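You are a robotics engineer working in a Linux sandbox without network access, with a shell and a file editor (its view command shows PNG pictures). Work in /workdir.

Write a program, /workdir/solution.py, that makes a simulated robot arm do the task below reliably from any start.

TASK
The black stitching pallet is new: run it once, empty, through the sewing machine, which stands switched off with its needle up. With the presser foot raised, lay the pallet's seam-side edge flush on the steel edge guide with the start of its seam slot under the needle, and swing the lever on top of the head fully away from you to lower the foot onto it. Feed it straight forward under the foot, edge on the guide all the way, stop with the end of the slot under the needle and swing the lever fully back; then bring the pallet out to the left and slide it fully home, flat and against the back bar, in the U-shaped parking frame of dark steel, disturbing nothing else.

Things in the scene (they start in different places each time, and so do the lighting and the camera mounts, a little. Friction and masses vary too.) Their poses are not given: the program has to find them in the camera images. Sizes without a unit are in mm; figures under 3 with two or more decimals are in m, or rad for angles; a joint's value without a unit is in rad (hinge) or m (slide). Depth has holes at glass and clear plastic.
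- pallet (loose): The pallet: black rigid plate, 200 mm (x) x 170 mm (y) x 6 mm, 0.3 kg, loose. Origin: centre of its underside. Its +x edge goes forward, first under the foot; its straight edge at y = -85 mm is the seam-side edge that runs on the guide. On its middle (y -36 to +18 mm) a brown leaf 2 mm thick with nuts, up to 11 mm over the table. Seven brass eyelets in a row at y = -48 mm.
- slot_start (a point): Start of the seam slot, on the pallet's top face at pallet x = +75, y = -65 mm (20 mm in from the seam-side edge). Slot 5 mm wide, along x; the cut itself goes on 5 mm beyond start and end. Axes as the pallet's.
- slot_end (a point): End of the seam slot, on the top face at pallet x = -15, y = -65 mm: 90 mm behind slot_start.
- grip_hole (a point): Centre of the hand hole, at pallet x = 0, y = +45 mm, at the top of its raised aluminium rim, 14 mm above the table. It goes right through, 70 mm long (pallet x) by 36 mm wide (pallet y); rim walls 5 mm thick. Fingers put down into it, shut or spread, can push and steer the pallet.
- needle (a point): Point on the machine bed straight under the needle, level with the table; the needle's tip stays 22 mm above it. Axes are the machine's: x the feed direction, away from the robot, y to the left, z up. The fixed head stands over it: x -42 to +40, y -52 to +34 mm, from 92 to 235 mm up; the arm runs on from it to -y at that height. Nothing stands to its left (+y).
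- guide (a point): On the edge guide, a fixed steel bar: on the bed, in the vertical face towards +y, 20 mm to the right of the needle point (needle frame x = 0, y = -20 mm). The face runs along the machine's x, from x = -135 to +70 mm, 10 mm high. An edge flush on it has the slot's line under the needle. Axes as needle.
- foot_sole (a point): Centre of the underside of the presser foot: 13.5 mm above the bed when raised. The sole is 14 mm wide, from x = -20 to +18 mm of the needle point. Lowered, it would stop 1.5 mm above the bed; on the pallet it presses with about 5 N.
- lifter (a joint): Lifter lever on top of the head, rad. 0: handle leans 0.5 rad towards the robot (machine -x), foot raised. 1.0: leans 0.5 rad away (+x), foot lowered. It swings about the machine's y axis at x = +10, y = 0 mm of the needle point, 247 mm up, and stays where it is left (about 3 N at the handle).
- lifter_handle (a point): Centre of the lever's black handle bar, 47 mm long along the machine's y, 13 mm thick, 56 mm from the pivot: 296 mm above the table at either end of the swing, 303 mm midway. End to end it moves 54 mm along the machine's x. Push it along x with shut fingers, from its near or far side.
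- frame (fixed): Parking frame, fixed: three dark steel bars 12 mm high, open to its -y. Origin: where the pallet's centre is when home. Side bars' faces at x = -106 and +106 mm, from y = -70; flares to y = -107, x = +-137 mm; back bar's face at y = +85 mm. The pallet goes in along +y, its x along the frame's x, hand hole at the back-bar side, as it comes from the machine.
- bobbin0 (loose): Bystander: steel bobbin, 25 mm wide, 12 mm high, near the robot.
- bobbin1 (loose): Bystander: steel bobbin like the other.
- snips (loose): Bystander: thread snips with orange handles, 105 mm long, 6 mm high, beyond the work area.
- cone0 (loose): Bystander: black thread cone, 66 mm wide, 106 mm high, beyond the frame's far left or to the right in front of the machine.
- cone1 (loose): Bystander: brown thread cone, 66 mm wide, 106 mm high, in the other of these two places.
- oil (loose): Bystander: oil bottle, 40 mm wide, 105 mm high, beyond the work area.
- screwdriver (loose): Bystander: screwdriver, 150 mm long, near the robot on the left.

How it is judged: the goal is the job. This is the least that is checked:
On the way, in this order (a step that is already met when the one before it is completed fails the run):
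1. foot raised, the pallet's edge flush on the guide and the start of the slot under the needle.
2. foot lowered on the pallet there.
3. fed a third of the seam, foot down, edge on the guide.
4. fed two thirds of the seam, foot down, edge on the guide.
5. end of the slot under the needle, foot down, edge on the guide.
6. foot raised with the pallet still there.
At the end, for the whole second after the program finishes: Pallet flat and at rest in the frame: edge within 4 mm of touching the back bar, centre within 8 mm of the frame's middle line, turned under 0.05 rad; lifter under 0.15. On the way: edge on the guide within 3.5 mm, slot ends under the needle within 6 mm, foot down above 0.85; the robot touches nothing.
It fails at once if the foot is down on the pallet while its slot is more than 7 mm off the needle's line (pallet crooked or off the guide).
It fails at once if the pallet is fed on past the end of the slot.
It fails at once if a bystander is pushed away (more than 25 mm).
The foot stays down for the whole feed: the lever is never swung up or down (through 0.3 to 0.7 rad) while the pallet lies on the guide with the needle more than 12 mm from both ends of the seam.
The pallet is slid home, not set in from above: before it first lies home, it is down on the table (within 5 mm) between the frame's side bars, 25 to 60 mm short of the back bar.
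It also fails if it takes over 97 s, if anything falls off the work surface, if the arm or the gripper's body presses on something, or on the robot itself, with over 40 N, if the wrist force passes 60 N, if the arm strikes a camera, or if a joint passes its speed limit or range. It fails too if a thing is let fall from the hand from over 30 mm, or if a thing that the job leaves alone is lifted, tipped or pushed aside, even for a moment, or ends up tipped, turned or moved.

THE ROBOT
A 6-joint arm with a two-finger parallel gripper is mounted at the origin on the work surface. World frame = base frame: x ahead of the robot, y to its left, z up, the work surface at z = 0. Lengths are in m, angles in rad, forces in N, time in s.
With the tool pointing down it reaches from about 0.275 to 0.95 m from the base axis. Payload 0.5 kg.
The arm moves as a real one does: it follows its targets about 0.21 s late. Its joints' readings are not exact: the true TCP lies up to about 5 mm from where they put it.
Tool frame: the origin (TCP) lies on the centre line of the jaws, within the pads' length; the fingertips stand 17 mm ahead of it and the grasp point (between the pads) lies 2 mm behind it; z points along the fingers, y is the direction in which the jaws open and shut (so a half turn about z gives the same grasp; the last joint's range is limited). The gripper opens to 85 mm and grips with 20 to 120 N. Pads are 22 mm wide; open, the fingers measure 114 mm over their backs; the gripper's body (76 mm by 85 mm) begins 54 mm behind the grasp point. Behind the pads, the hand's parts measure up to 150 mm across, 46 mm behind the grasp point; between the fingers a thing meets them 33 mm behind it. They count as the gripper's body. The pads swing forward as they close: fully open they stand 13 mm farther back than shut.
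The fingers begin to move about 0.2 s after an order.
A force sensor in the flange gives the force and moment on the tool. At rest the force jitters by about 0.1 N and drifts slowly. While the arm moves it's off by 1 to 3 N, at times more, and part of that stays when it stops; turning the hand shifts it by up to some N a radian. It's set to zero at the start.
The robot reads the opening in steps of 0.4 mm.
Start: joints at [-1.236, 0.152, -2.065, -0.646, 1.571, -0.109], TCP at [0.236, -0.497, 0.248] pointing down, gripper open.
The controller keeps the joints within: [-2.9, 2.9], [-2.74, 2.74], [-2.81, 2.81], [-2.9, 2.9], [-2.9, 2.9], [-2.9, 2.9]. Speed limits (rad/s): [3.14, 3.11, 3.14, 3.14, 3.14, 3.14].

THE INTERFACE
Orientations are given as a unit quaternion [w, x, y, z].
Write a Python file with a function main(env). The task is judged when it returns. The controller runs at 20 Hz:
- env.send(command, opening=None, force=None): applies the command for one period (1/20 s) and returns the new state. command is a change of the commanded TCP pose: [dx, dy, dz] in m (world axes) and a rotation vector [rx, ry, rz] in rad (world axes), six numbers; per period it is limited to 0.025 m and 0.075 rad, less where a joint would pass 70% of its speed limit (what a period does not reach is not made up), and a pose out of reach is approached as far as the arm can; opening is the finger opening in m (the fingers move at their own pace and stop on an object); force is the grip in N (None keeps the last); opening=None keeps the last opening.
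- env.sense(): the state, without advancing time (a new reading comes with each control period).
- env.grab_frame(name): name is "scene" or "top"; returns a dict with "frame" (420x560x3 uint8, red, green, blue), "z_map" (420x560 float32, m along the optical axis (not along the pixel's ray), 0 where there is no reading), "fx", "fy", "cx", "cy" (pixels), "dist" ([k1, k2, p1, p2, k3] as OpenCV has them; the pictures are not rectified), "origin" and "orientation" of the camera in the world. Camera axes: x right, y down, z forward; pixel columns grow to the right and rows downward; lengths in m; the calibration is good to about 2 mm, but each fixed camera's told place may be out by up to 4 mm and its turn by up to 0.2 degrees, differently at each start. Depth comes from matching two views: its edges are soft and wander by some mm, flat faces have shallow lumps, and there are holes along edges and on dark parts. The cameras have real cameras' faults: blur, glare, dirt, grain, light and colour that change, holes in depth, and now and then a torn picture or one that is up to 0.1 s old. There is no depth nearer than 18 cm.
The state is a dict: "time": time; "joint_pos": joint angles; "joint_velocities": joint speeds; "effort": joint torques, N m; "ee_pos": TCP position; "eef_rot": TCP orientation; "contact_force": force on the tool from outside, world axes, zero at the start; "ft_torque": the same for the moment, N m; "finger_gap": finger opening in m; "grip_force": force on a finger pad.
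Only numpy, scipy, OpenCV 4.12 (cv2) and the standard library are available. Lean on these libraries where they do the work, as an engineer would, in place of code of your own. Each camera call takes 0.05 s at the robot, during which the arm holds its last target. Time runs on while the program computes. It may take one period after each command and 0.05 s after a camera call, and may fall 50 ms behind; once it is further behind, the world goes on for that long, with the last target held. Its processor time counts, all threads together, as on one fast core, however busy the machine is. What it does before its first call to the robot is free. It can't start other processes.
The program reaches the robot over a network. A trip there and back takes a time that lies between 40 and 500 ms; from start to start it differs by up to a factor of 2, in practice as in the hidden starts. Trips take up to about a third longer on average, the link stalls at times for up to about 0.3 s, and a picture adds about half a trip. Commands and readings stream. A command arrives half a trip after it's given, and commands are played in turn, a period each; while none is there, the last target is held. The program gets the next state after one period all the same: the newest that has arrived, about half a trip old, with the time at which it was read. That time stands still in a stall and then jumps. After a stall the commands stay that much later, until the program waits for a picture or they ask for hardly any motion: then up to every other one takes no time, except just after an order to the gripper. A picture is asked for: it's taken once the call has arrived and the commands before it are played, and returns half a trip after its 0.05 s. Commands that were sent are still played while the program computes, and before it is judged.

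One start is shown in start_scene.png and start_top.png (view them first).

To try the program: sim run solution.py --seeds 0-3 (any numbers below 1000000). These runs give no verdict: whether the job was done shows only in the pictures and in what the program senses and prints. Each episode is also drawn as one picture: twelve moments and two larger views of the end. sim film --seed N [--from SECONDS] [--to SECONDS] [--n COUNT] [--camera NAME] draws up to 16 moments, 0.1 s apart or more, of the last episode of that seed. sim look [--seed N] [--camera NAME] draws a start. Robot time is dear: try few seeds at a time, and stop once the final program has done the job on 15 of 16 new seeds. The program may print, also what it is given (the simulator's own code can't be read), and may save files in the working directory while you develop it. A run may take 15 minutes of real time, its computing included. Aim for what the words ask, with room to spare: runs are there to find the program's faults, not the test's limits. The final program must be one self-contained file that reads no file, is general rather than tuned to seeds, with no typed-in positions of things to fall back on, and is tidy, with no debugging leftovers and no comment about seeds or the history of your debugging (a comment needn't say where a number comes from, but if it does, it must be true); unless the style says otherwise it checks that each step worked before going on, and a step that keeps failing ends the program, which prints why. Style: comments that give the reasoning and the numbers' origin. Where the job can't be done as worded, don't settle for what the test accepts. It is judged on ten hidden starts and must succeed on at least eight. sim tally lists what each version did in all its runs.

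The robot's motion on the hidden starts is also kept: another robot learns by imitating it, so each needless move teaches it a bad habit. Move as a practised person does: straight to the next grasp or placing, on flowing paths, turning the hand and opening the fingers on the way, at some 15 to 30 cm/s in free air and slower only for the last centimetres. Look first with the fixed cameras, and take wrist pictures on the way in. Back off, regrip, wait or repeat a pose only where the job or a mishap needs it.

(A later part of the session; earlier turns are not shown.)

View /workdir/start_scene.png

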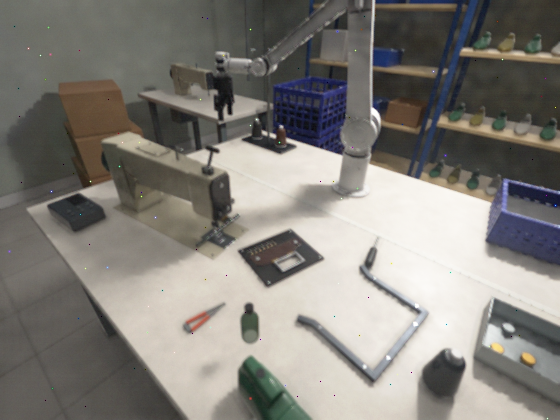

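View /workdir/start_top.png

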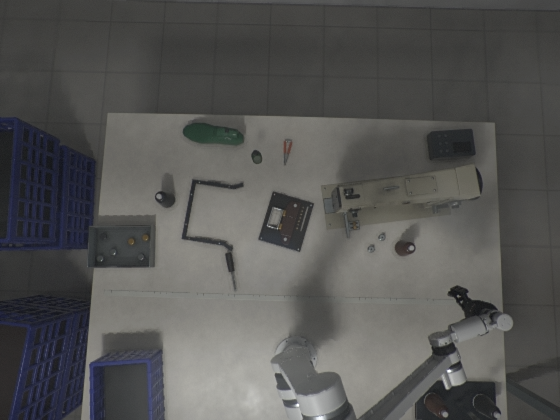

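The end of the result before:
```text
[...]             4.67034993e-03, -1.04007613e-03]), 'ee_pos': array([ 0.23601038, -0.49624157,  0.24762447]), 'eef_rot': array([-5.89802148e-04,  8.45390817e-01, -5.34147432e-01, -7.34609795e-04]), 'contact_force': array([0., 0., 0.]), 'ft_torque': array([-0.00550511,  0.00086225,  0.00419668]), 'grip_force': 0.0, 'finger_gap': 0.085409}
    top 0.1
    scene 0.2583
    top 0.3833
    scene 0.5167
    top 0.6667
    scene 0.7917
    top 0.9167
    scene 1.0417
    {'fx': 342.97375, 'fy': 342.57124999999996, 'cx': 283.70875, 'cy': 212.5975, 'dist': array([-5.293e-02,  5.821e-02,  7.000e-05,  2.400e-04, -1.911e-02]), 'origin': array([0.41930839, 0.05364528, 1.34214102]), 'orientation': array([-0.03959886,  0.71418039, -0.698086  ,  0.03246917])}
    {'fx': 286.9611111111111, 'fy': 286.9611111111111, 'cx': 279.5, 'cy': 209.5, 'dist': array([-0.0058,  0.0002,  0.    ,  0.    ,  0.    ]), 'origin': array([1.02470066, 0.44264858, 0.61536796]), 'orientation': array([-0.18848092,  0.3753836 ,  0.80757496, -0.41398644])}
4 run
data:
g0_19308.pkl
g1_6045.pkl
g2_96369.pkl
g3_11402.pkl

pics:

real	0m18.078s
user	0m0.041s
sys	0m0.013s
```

```bash
cd /workdir; cat > viz.py <<'E'
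import numpy as np, cv2, pickle, glob,sys
from scipy.spatial.transform import Rotation as Rot
def cam(f):
    q=f["orientation"]; R=Rot.from_quat([q[1],q[2],q[3],q[0]]).as_matrix()
    K=np.array([[f["fx"],0,f["cx"]],[0,f["fy"],f["cy"]],[0,0,1]])
    return K,np.array(f["dist"]),R,np.array(f["origin"])
def proj(f,P):
    K,d,R,o=cam(f)
    return cv2.projectPoints(((P.reshape(-1,3)-o)@R).astype(float),np.zeros(3),np.zeros(3),K,d)[0].reshape(P.shape[:-1]+(2,))
def cloud(f,z):
    K,d,R,o=cam(f)
    u,v=np.meshgrid(np.arange(560.),np.arange(420.))
    n=cv2.undistortPoints(np.stack([u,v],-1).reshape(-1,1,2),K,d).reshape(420,560,2)
    return (np.dstack([n,np.ones((420,560))])*z[...,None])@R.T+o
def ortho(f,img,z=0,x=(.3,1.0),y=(-.5,.55),r=.001,interp=cv2.INTER_CUBIC):
    X,Y=np.meshgrid(np.arange(x[1],x[0],-r),np.arange(y[1],y[0],-r),indexing='ij')
    uv=proj(f,np.dstack([X,Y,0*X+z])).astype(np.float32)
    return cv2.remap(img,uv[...,0],uv[...,1],interp)
def load(p):
    fr=pickle.load(open(p,'rb')); out={}
    for n in("top","scene"):
        fs=[f for m,f in fr if m==n]
        g=dict(fs[0]); g["frame"]=np.median([f["frame"] for f in fs],0).astype(np.uint8)
        z=np.array([f["z_map"] for f in fs]); g["z_map"]=z.sum(0)/np.maximum((z>0).sum(0),1)
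        g['all']=fs
        out[n]=g
    return out
E
cat > v1.py <<'E'
from viz import *
for i,p in enumerate(sorted(glob.glob("data/g*"))):
    d=load(p)
    rows=[]
    for n in("top","scene"):
        f=d[n]; P=cloud(f,f["z_map"]); h=P[...,2]
        hv=cv2.applyColorMap(np.clip((h+.01)/.04*255,0,255).astype(np.uint8),cv2.COLORMAP_TURBO); hv[f["z_map"]==0]=0
        rows.append(np.hstack([ortho(f,f["frame"][...,::-1].copy()),ortho(f,hv,interp=cv2.INTER_NEAREST)]))
    cv2.imwrite(f"pics/o{i}.png",np.vstack(rows))
    cv2.imwrite(f"pics/m{i}.png",np.hstack([cv2.resize(d["scene"]["frame"][120:300,80:340,::-1],None,fx=4,fy=4,interpolation=cv2.INTER_CUBIC),cv2.resize(d["top"]["frame"][120:300,250:500,::-1],None,fx=4,fy=4,interpolation=cv2.INTER_CUBIC)]))
E
python3 v1.py
```

View /workdir/pics/o3.png

View /workdir/pics/m3.png

View /workdir/pics/o1.png

View /workdir/pics/m1.png

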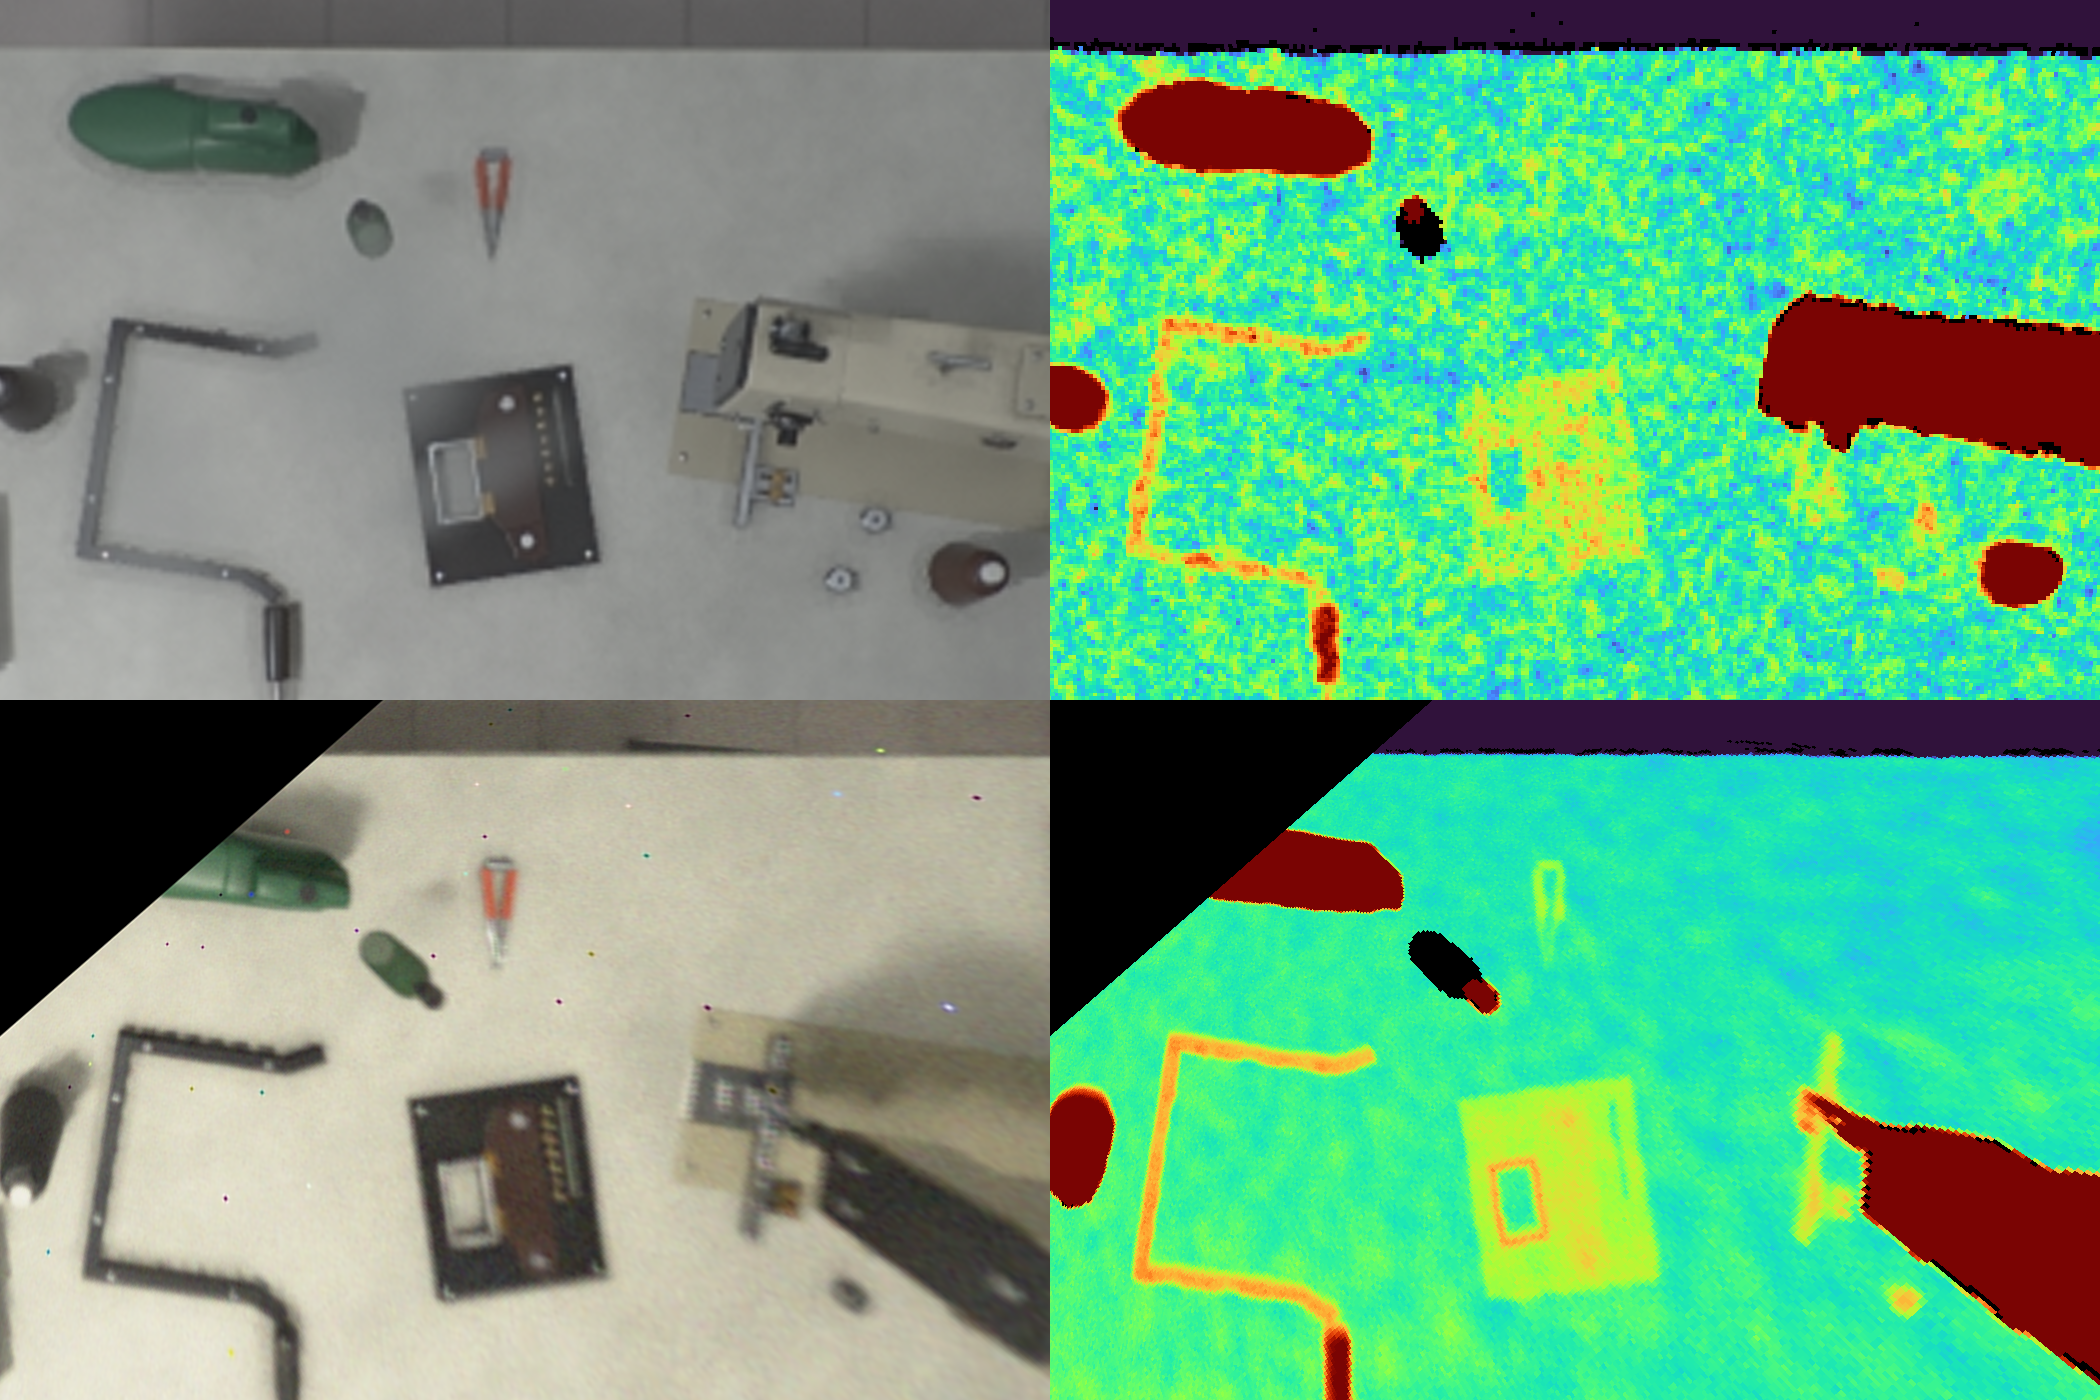

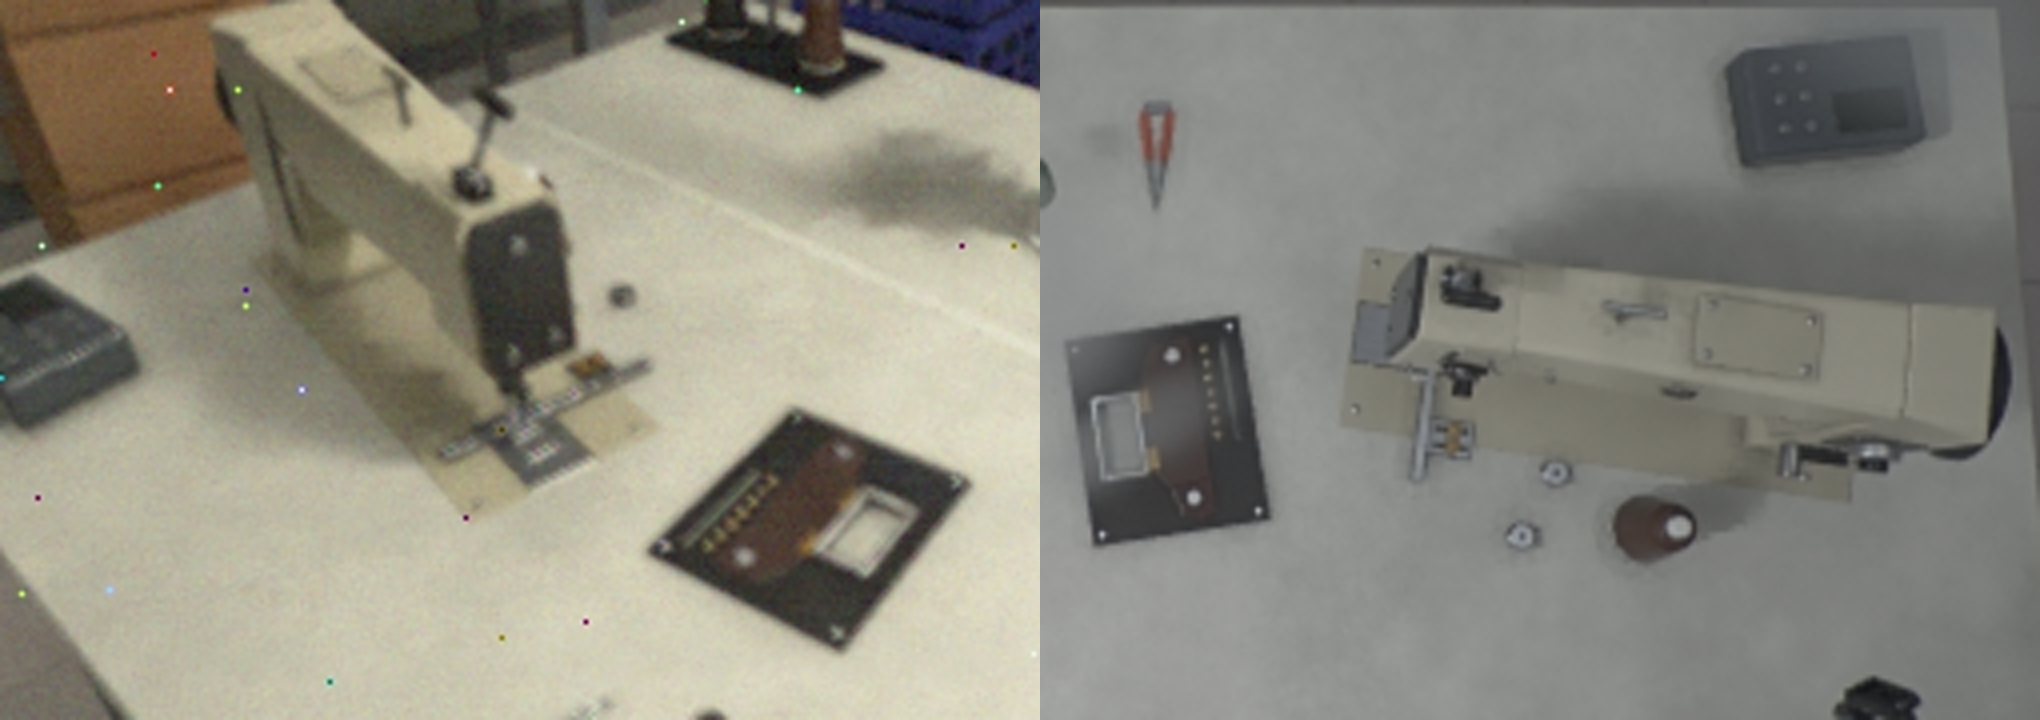

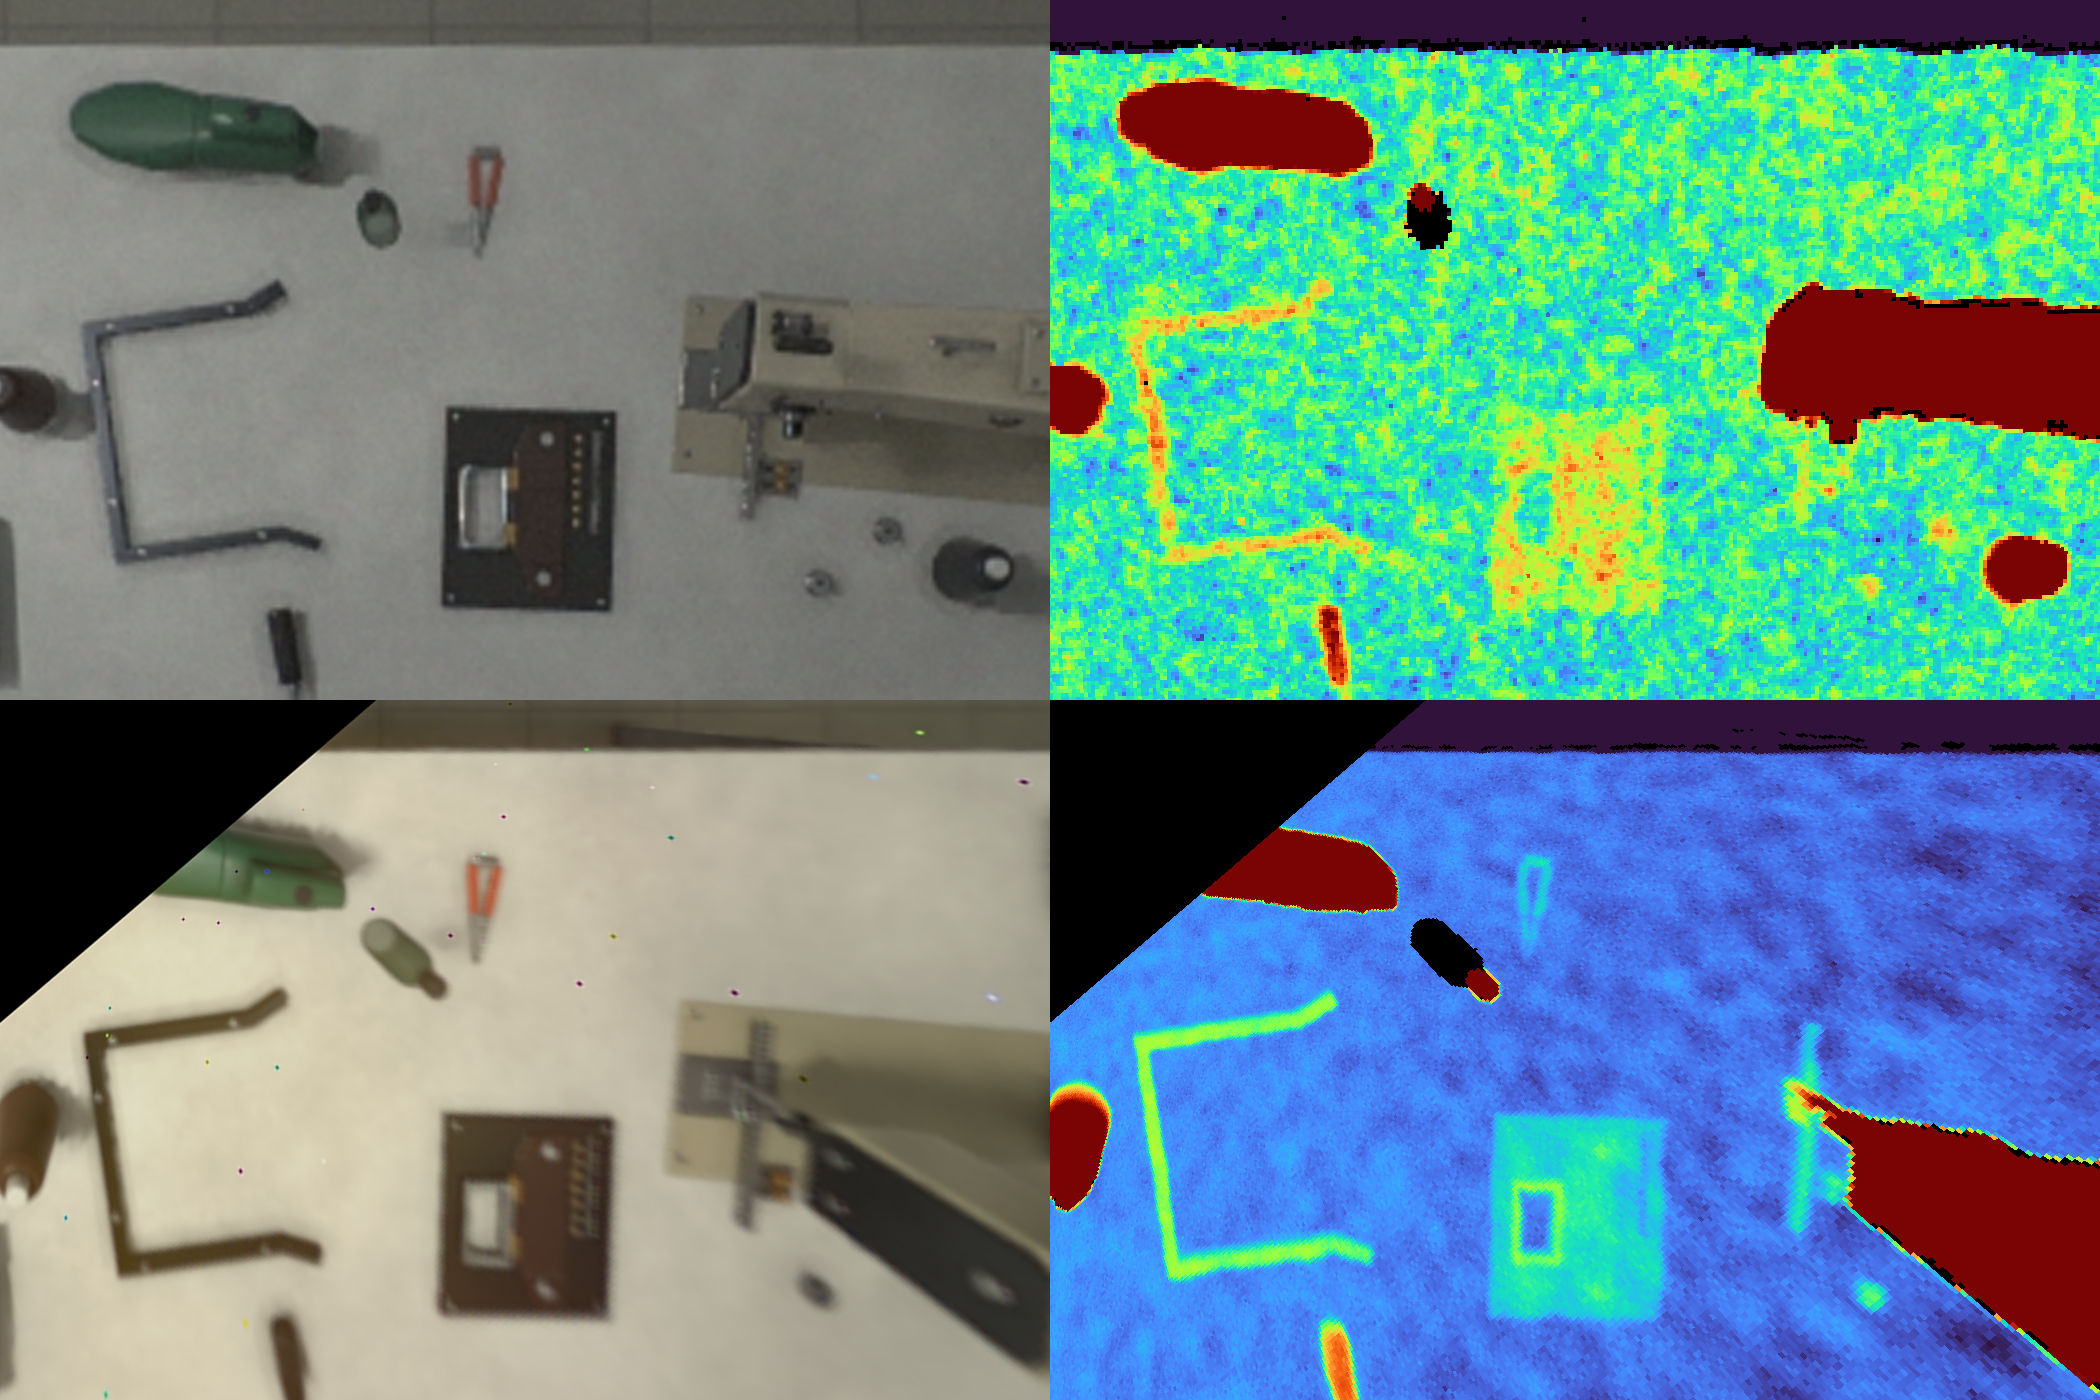

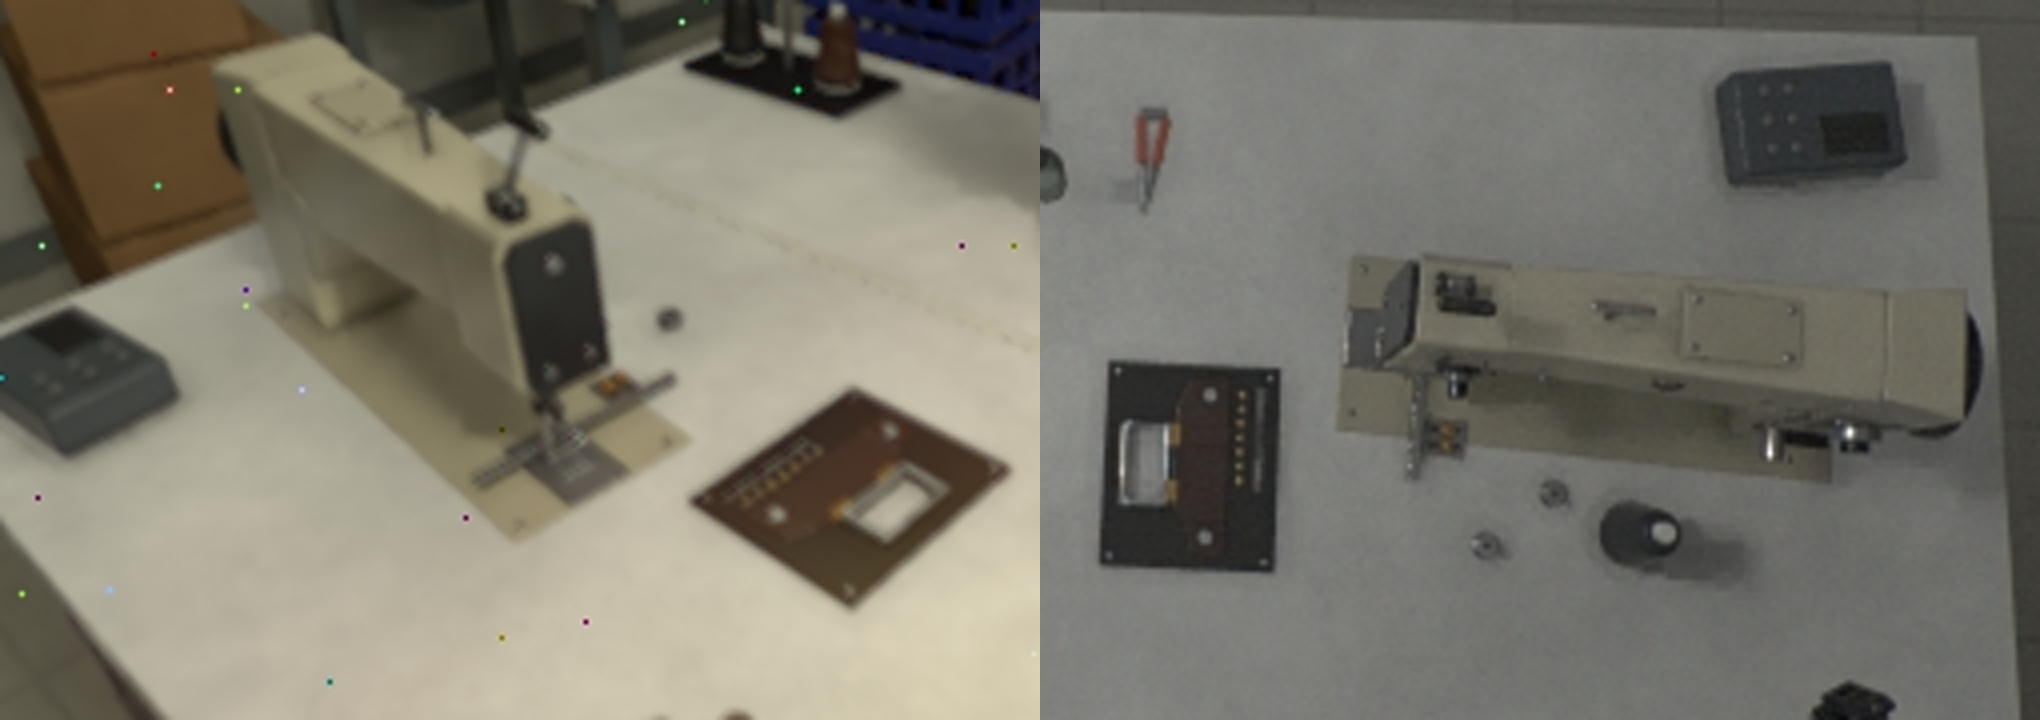

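```bash
cd /workdir; cat > per.py <<'E'
import numpy as np, cv2
from scipy.spatial.transform import Rotation
from scipy import ndimage
MM=1e-3
def box(x0,x1,y0,y1,z0,z1):
    return ((x0+x1)/2*MM,(y0+y1)/2*MM,0.,(x1-x0)/2*MM,(y1-y0)/2*MM,z0*MM,z1*MM)
def bar(x0,y0,x1,y1,w,h):
    return ((x0+x1)/2*MM,(y0+y1)/2*MM,np.arctan2(y1-y0,x1-x0),np.hypot(x1-x0,y1-y0)/2*MM,w/2*MM,0.,h*MM)
PALLET=[box(-100,100,-85,-67.5,0,6),box(-100,-20,-67.5,-62.5,0,6),box(80,100,-67.5,-62.5,0,6),
 box(-100,100,-62.5,27,0,6),box(-100,-35,27,63,0,6),box(35,100,27,63,0,6),box(-100,100,63,85,0,6),
 box(-75,75,-36,18,0,8),box(-40,40,22,27,0,14),box(-40,40,63,68,0,14),box(-40,-35,27,63,0,14),box(35,40,27,63,0,14)]
W=14
FRAME=[box(-106-W,106+W,85,85+W,0,12),box(-106-W,-106,-70,85,0,12),box(106,106+W,-70,85,0,12),
 bar(-111.4,-65.5,-142.4,-102.5,W,12),bar(111.4,-65.5,142.4,-102.5,W,12)]
GUIDE=[box(-135,70,-32,-20,0,10)]
HEAD=[box(-42,40,-52,34,92,235)]
def rot2(a):
    c,s=np.cos(a),np.sin(a); return np.array([[c,-s],[s,c]])
class View:
    def __init__(s,shots,level=True):
        f=shots[0]
        s.K=np.array([[f["fx"],0,f["cx"]],[0,f["fy"],f["cy"]],[0,0,1]]); s.dist=np.array(f["dist"])
        s.R=Rotation.from_quat(f["orientation"],scalar_first=True).as_matrix(); s.o=np.array(f["origin"],float)
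        z=np.array([g["z_map"] for g in shots]); s.z=np.median(z,0); s.z[(z==0).any(0)]=np.nan
        s.rgb=np.median([g["frame"] for g in shots],0).astype(np.float32)
        u,v=np.meshgrid(np.arange(560.),np.arange(420.))
        n=cv2.undistortPoints(np.stack([u,v],-1).reshape(-1,1,2),s.K,s.dist).reshape(420,560,2)
        s.n=np.dstack([n,np.ones((420,560))])
        s.upd()
        if level:
            P=s.P[::3,::3].reshape(-1,3)
            P=P[(abs(P[:,2])<.02)&(np.hypot(P[:,0]-.55,P[:,1]-.05)<.45)]
            A=np.c_[P[:,:2]-s.o[:2],np.ones(len(P))]; k=np.ones(len(P),bool)
            for t in(.006,.004,.003,.003):
                c=np.linalg.lstsq(A[k],P[k,2],rcond=None)[0]; k=abs(A@c-P[:,2])<t*(2 if s.o[2]>1 else 1)
            s.c=c
            s.R=Rotation.from_rotvec([-c[1],c[0],0]).as_matrix()@s.R; s.o[2]-=c[2]; s.upd()
    def upd(s):
        s.rays=s.n@s.R.T; s.P=s.o+s.rays*s.z[...,None]
    def proj(s,P):
        return cv2.projectPoints((P.reshape(-1,3)-s.o)@s.R,np.zeros(3),np.zeros(3),s.K,s.dist)[0].reshape(P.shape[:-1]+(2,))
def cast(o,rays,model,pose):
    t=-o[2]/rays[...,2]
    for cx,cy,a,hx,hy,z0,z1 in model:
        c=pose[:2]+rot2(pose[2])@[cx,cy]; R=rot2(pose[2]+a)
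        oo=(o[:2]-c)@R; d=rays[...,:2]@R
        lo=(z1-o[2])/rays[...,2]; hi=(z0-o[2])/rays[...,2]
        for i,h in enumerate((hx,hy)):
            a1=(-h-oo[i])/d[...,i]; a2=(h-oo[i])/d[...,i]
            lo=np.maximum(lo,np.minimum(a1,a2)); hi=np.minimum(hi,np.maximum(a1,a2))
        t=np.where((lo<hi)&(lo<t),lo,t)
    return t
def corners(model,pose):
    out=[]
    for cx,cy,a,hx,hy,z0,z1 in model:
        p=np.array([[-hx,-hy],[hx,-hy],[hx,hy],[-hx,hy]])@rot2(a).T+[cx,cy]
        p=p@rot2(pose[2]).T+pose[:2]
        out+= [np.c_[p,[z0]*4],np.c_[p,[z1]*4]]
    return np.array(out)
def fit(v,model,pose,scale=.002,sig=1.0,it=8,dbg=False,zmax=.02):
    uv=v.proj(corners(model,pose).reshape(-1,3)); a=np.maximum(uv.min(0).astype(int)-6,0); b=uv.max(0).astype(int)+7
    roi=np.s_[a[1]:b[1],a[0]:b[0]]; rays=v.rays[roi]; h=v.P[roi][...,2]
    def ren(p): return cv2.GaussianBlur(v.o[2]+rays[...,2]*cast(v.o,rays,model,p),(0,0),sig)
    pose=np.array(pose,float); st=np.array([.001,.001,.01])
    ok=np.isfinite(h)&(ndimage.maximum_filter(np.nan_to_num(h),3)<zmax)
    for i in range(it):
        m=ren(pose); J=np.stack([(ren(pose+d)-ren(pose-d))[ok]/2 for d in np.diag(st)]+[np.ones(ok.sum())*.001],1)
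        r=(h-m)[ok]; w=1/np.sqrt(1+(r/scale)**2)
        d=np.linalg.lstsq(J*w[:,None],r*w,rcond=None)[0]; pose+=d[:3]*st
    if dbg: return pose,h,ren(pose)
    return pose
def hmap(v,res=.004,x=(.2,1.0),y=(-.7,.7)):
    P=v.P.reshape(-1,3); P=P[np.isfinite(P[:,2])]
    X,Y=np.meshgrid(np.arange(*x,res),np.arange(*y,res),indexing='ij')
    uv=v.proj(np.dstack([X,Y,0*X+.006])).astype(np.float32)
    return X,Y,cv2.remap(v.P[...,2].astype(np.float32),uv[...,0],uv[...,1],cv2.INTER_NEAREST,borderValue=np.nan)
def coarse(v,model,res=.004):
    X,Y,H=hmap(v,res); H=np.nan_to_num(H); H=np.where((H>.02)|(H<-.01),0,H).astype(np.float32)
    g=np.arange(-45,46)*res; gx,gy=np.meshgrid(g,g,indexing='ij'); best=(1e9,)
    for a in np.arange(-.8,.81,.05):
        T=np.zeros(gx.shape,np.float32)
        p=np.dstack([gx,gy])@rot2(a)
        for cx,cy,b,hx,hy,z0,z1 in model:
            q=(p-[cx,cy])@rot2(b); T=np.maximum(T,z1*((abs(q[...,0])<=hx)&(abs(q[...,1])<=hy))).astype(np.float32)
        T=cv2.GaussianBlur(T,(0,0),1)
        S=-cv2.matchTemplate(H,T,cv2.TM_CCOEFF_NORMED); i,j=np.unravel_index(S.argmin(),S.shape)
        if S[i,j]<best[0]: best=(S[i,j],np.array([X[i+45,j+45],Y[i+45,j+45],a]))
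    return best
E
cat > v2.py <<'E'
from per import *
import pickle,glob
np.set_printoptions(precision=4,suppress=True)
def col(h,lo=-.004,hi=.016): return cv2.resize(cv2.applyColorMap(np.clip(np.nan_to_num((h-lo)/(hi-lo))*255,0,255).astype(np.uint8),cv2.COLORMAP_TURBO),(450,330),interpolation=cv2.INTER_NEAREST)
rows=[];clouds=[]
for p in sorted(glob.glob("data/g*")):
    fr=pickle.load(open(p,'rb'))
    v=View([f for n,f in fr if n=="scene"]); t=View([f for n,f in fr if n=="top"])
    print(p,v.c,t.c)
    row=[]
    for m in(PALLET,FRAME):
        s,p0=coarse(v,m); q,h,r=fit(v,m,p0,dbg=True); qt=fit(t,m,q,scale=.005,zmax=.03)
        print(round(s,2),p0,q,(qt-q)*1000); row+=[col(h-r,-.005,.005)]
    P=v.P.reshape(-1,3); P=P[(abs(P[:,2]-.235)<.008)&(P[:,0]>.4)&(P[:,0]<.9)&(P[:,1]>-.45)&(P[:,1]<0)]
    c,wh,a=cv2.minAreaRect(P[:,:2].astype(np.float32)); print(c,wh,a,np.median(P[:,2]))
    a=(np.radians(a)+np.pi/4)%(np.pi/2)-np.pi/4; Q=P[:,:2]@rot2(a)
    p0=np.r_[rot2(a)@[np.median(Q[:,0]),Q[:,1].max()-.034],a]
    q,h,r=fit(v,GUIDE,p0,dbg=True,it=15); print('guide',p0,q); row+=[col(h),col(h-r,-.005,.005)]
    rows.append(np.hstack(row))
    for w in (v,t):
        P=w.P.reshape(-1,3); Q=np.c_[(P[:,:2]-q[:2])@rot2(q[2]),P[:,2]]
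        clouds.append(Q[(abs(Q[:,0])<.16)&(Q[:,1]>-.45)&(Q[:,1]<.08)&(Q[:,2]>.003)])
cv2.imwrite("pics/r.png",np.vstack(rows))
S=2200
im=np.full((1500,2000,3),255,np.uint8)
cols=[(255,0,0),(0,160,0),(0,0,255),(0,0,0)]
for k,Q in enumerate(clouds[::2]):
    for x,y,z in Q:
        im[int(730-z*S),int(200-y*S)]=cols[k]
        if y>-.06: im[int(730-z*S),int(1600+x*S)]=cols[k]
        im[int(1120-x*S),int(200-y*S)]=cols[k]
def ln(a,b): cv2.rectangle(im,tuple(map(int,a)),tuple(map(int,b)),(255,0,255),1)
ln((200-.034*S,730-.235*S),(200+.052*S,730-.092*S)); ln((1600-.042*S,730-.235*S),(1600+.04*S,730-.092*S)); ln((200-.034*S,1120-.04*S),(200+.052*S,1120+.042*S));ln((200+.02*S,1120-.07*S),(200+.032*S,1120+.135*S))
cv2.circle(im,(int(1600-.0168*S),int(730-.296*S)),14,(255,0,255)); ln((200-.0235*S,730-.3025*S),(200+.0235*S,730-.2895*S))
cv2.imwrite("pics/c.png",im)
E
python3 v2.py
```

View /workdir/pics/r.png

View /workdir/pics/c.png

```text
data/g0_19308.pkl [ 0.0008 -0.0014 -0.0011] [-0.0002 -0.0023  0.0022]
-0.92 [ 0.484  0.032 -0.2  ] [ 0.4839  0.0339 -0.217 ] [  1.1708  -0.3658 -19.9529]
-0.85 [0.552 0.328 0.   ] [0.5538 0.3296 0.0105] [ 1.3374 -0.7974 -1.8101]
(0.5805522203445435, -0.30291929841041565) (0.07720021158456802, 0.2971678674221039) 3.5859105587005615 0.2370532791686027
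guide [ 0.5928 -0.1873  0.0626] [ 0.5782 -0.1869  0.0313]
data/g1_6045.pkl [ 0.0003  0.0037 -0.0025] [0.0032 0.0001 0.0042]
-0.91 [0.484 0.02  0.   ] [ 0.4834  0.0209 -0.017 ] [  2.2126   0.3437 -17.8273]
-0.85 [0.56  0.348 0.15 ] [0.5626 0.3499 0.1421] [ 1.309  -0.4335 -3.0616]
(0.5999087691307068, -0.2968893349170685) (0.29748043417930603, 0.07992874085903168) 86.84888458251953 0.23602824557677543
guide [ 0.6245 -0.1833 -0.055 ] [ 0.6061 -0.1824 -0.0777]
data/g2_96369.pkl [ 0.0006  0.0019 -0.0034] [-0.0031  0.0064  0.002 ]
-0.88 [ 0.496  0.032 -0.05 ] [ 0.4952  0.0314 -0.0594] [ 1.2433 -0.1964  2.7978]
-0.84 [0.54  0.324 0.   ] [0.5424 0.3253 0.01  ] [ 0.5739 -2.4427  8.028 ]
(0.6211286187171936, -0.28788647055625916) (0.08108078688383102, 0.34252694249153137) 10.26056957244873 0.23587060979872213
guide [ 0.619  -0.1488  0.1791] [ 0.5987 -0.152   0.1588]
data/g3_11402.pkl [-0.0035  0.0028  0.0043] [0.     0.001  0.0051]
-0.91 [0.52  0.044 0.15 ] [0.5206 0.0458 0.1394] [3.7103 0.2892 3.617 ]
-0.83 [ 0.54   0.348 -0.15 ] [ 0.5433  0.3507 -0.151 ] [ 3.5101  0.3056 -6.6852]
(0.5915094614028931, -0.29817482829093933) (0.2893807590007782, 0.08421888202428818) 81.71570587158203 0.235941527038732
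guide [ 0.6212 -0.1906 -0.1446] [ 0.6105 -0.1876 -0.1484]
```

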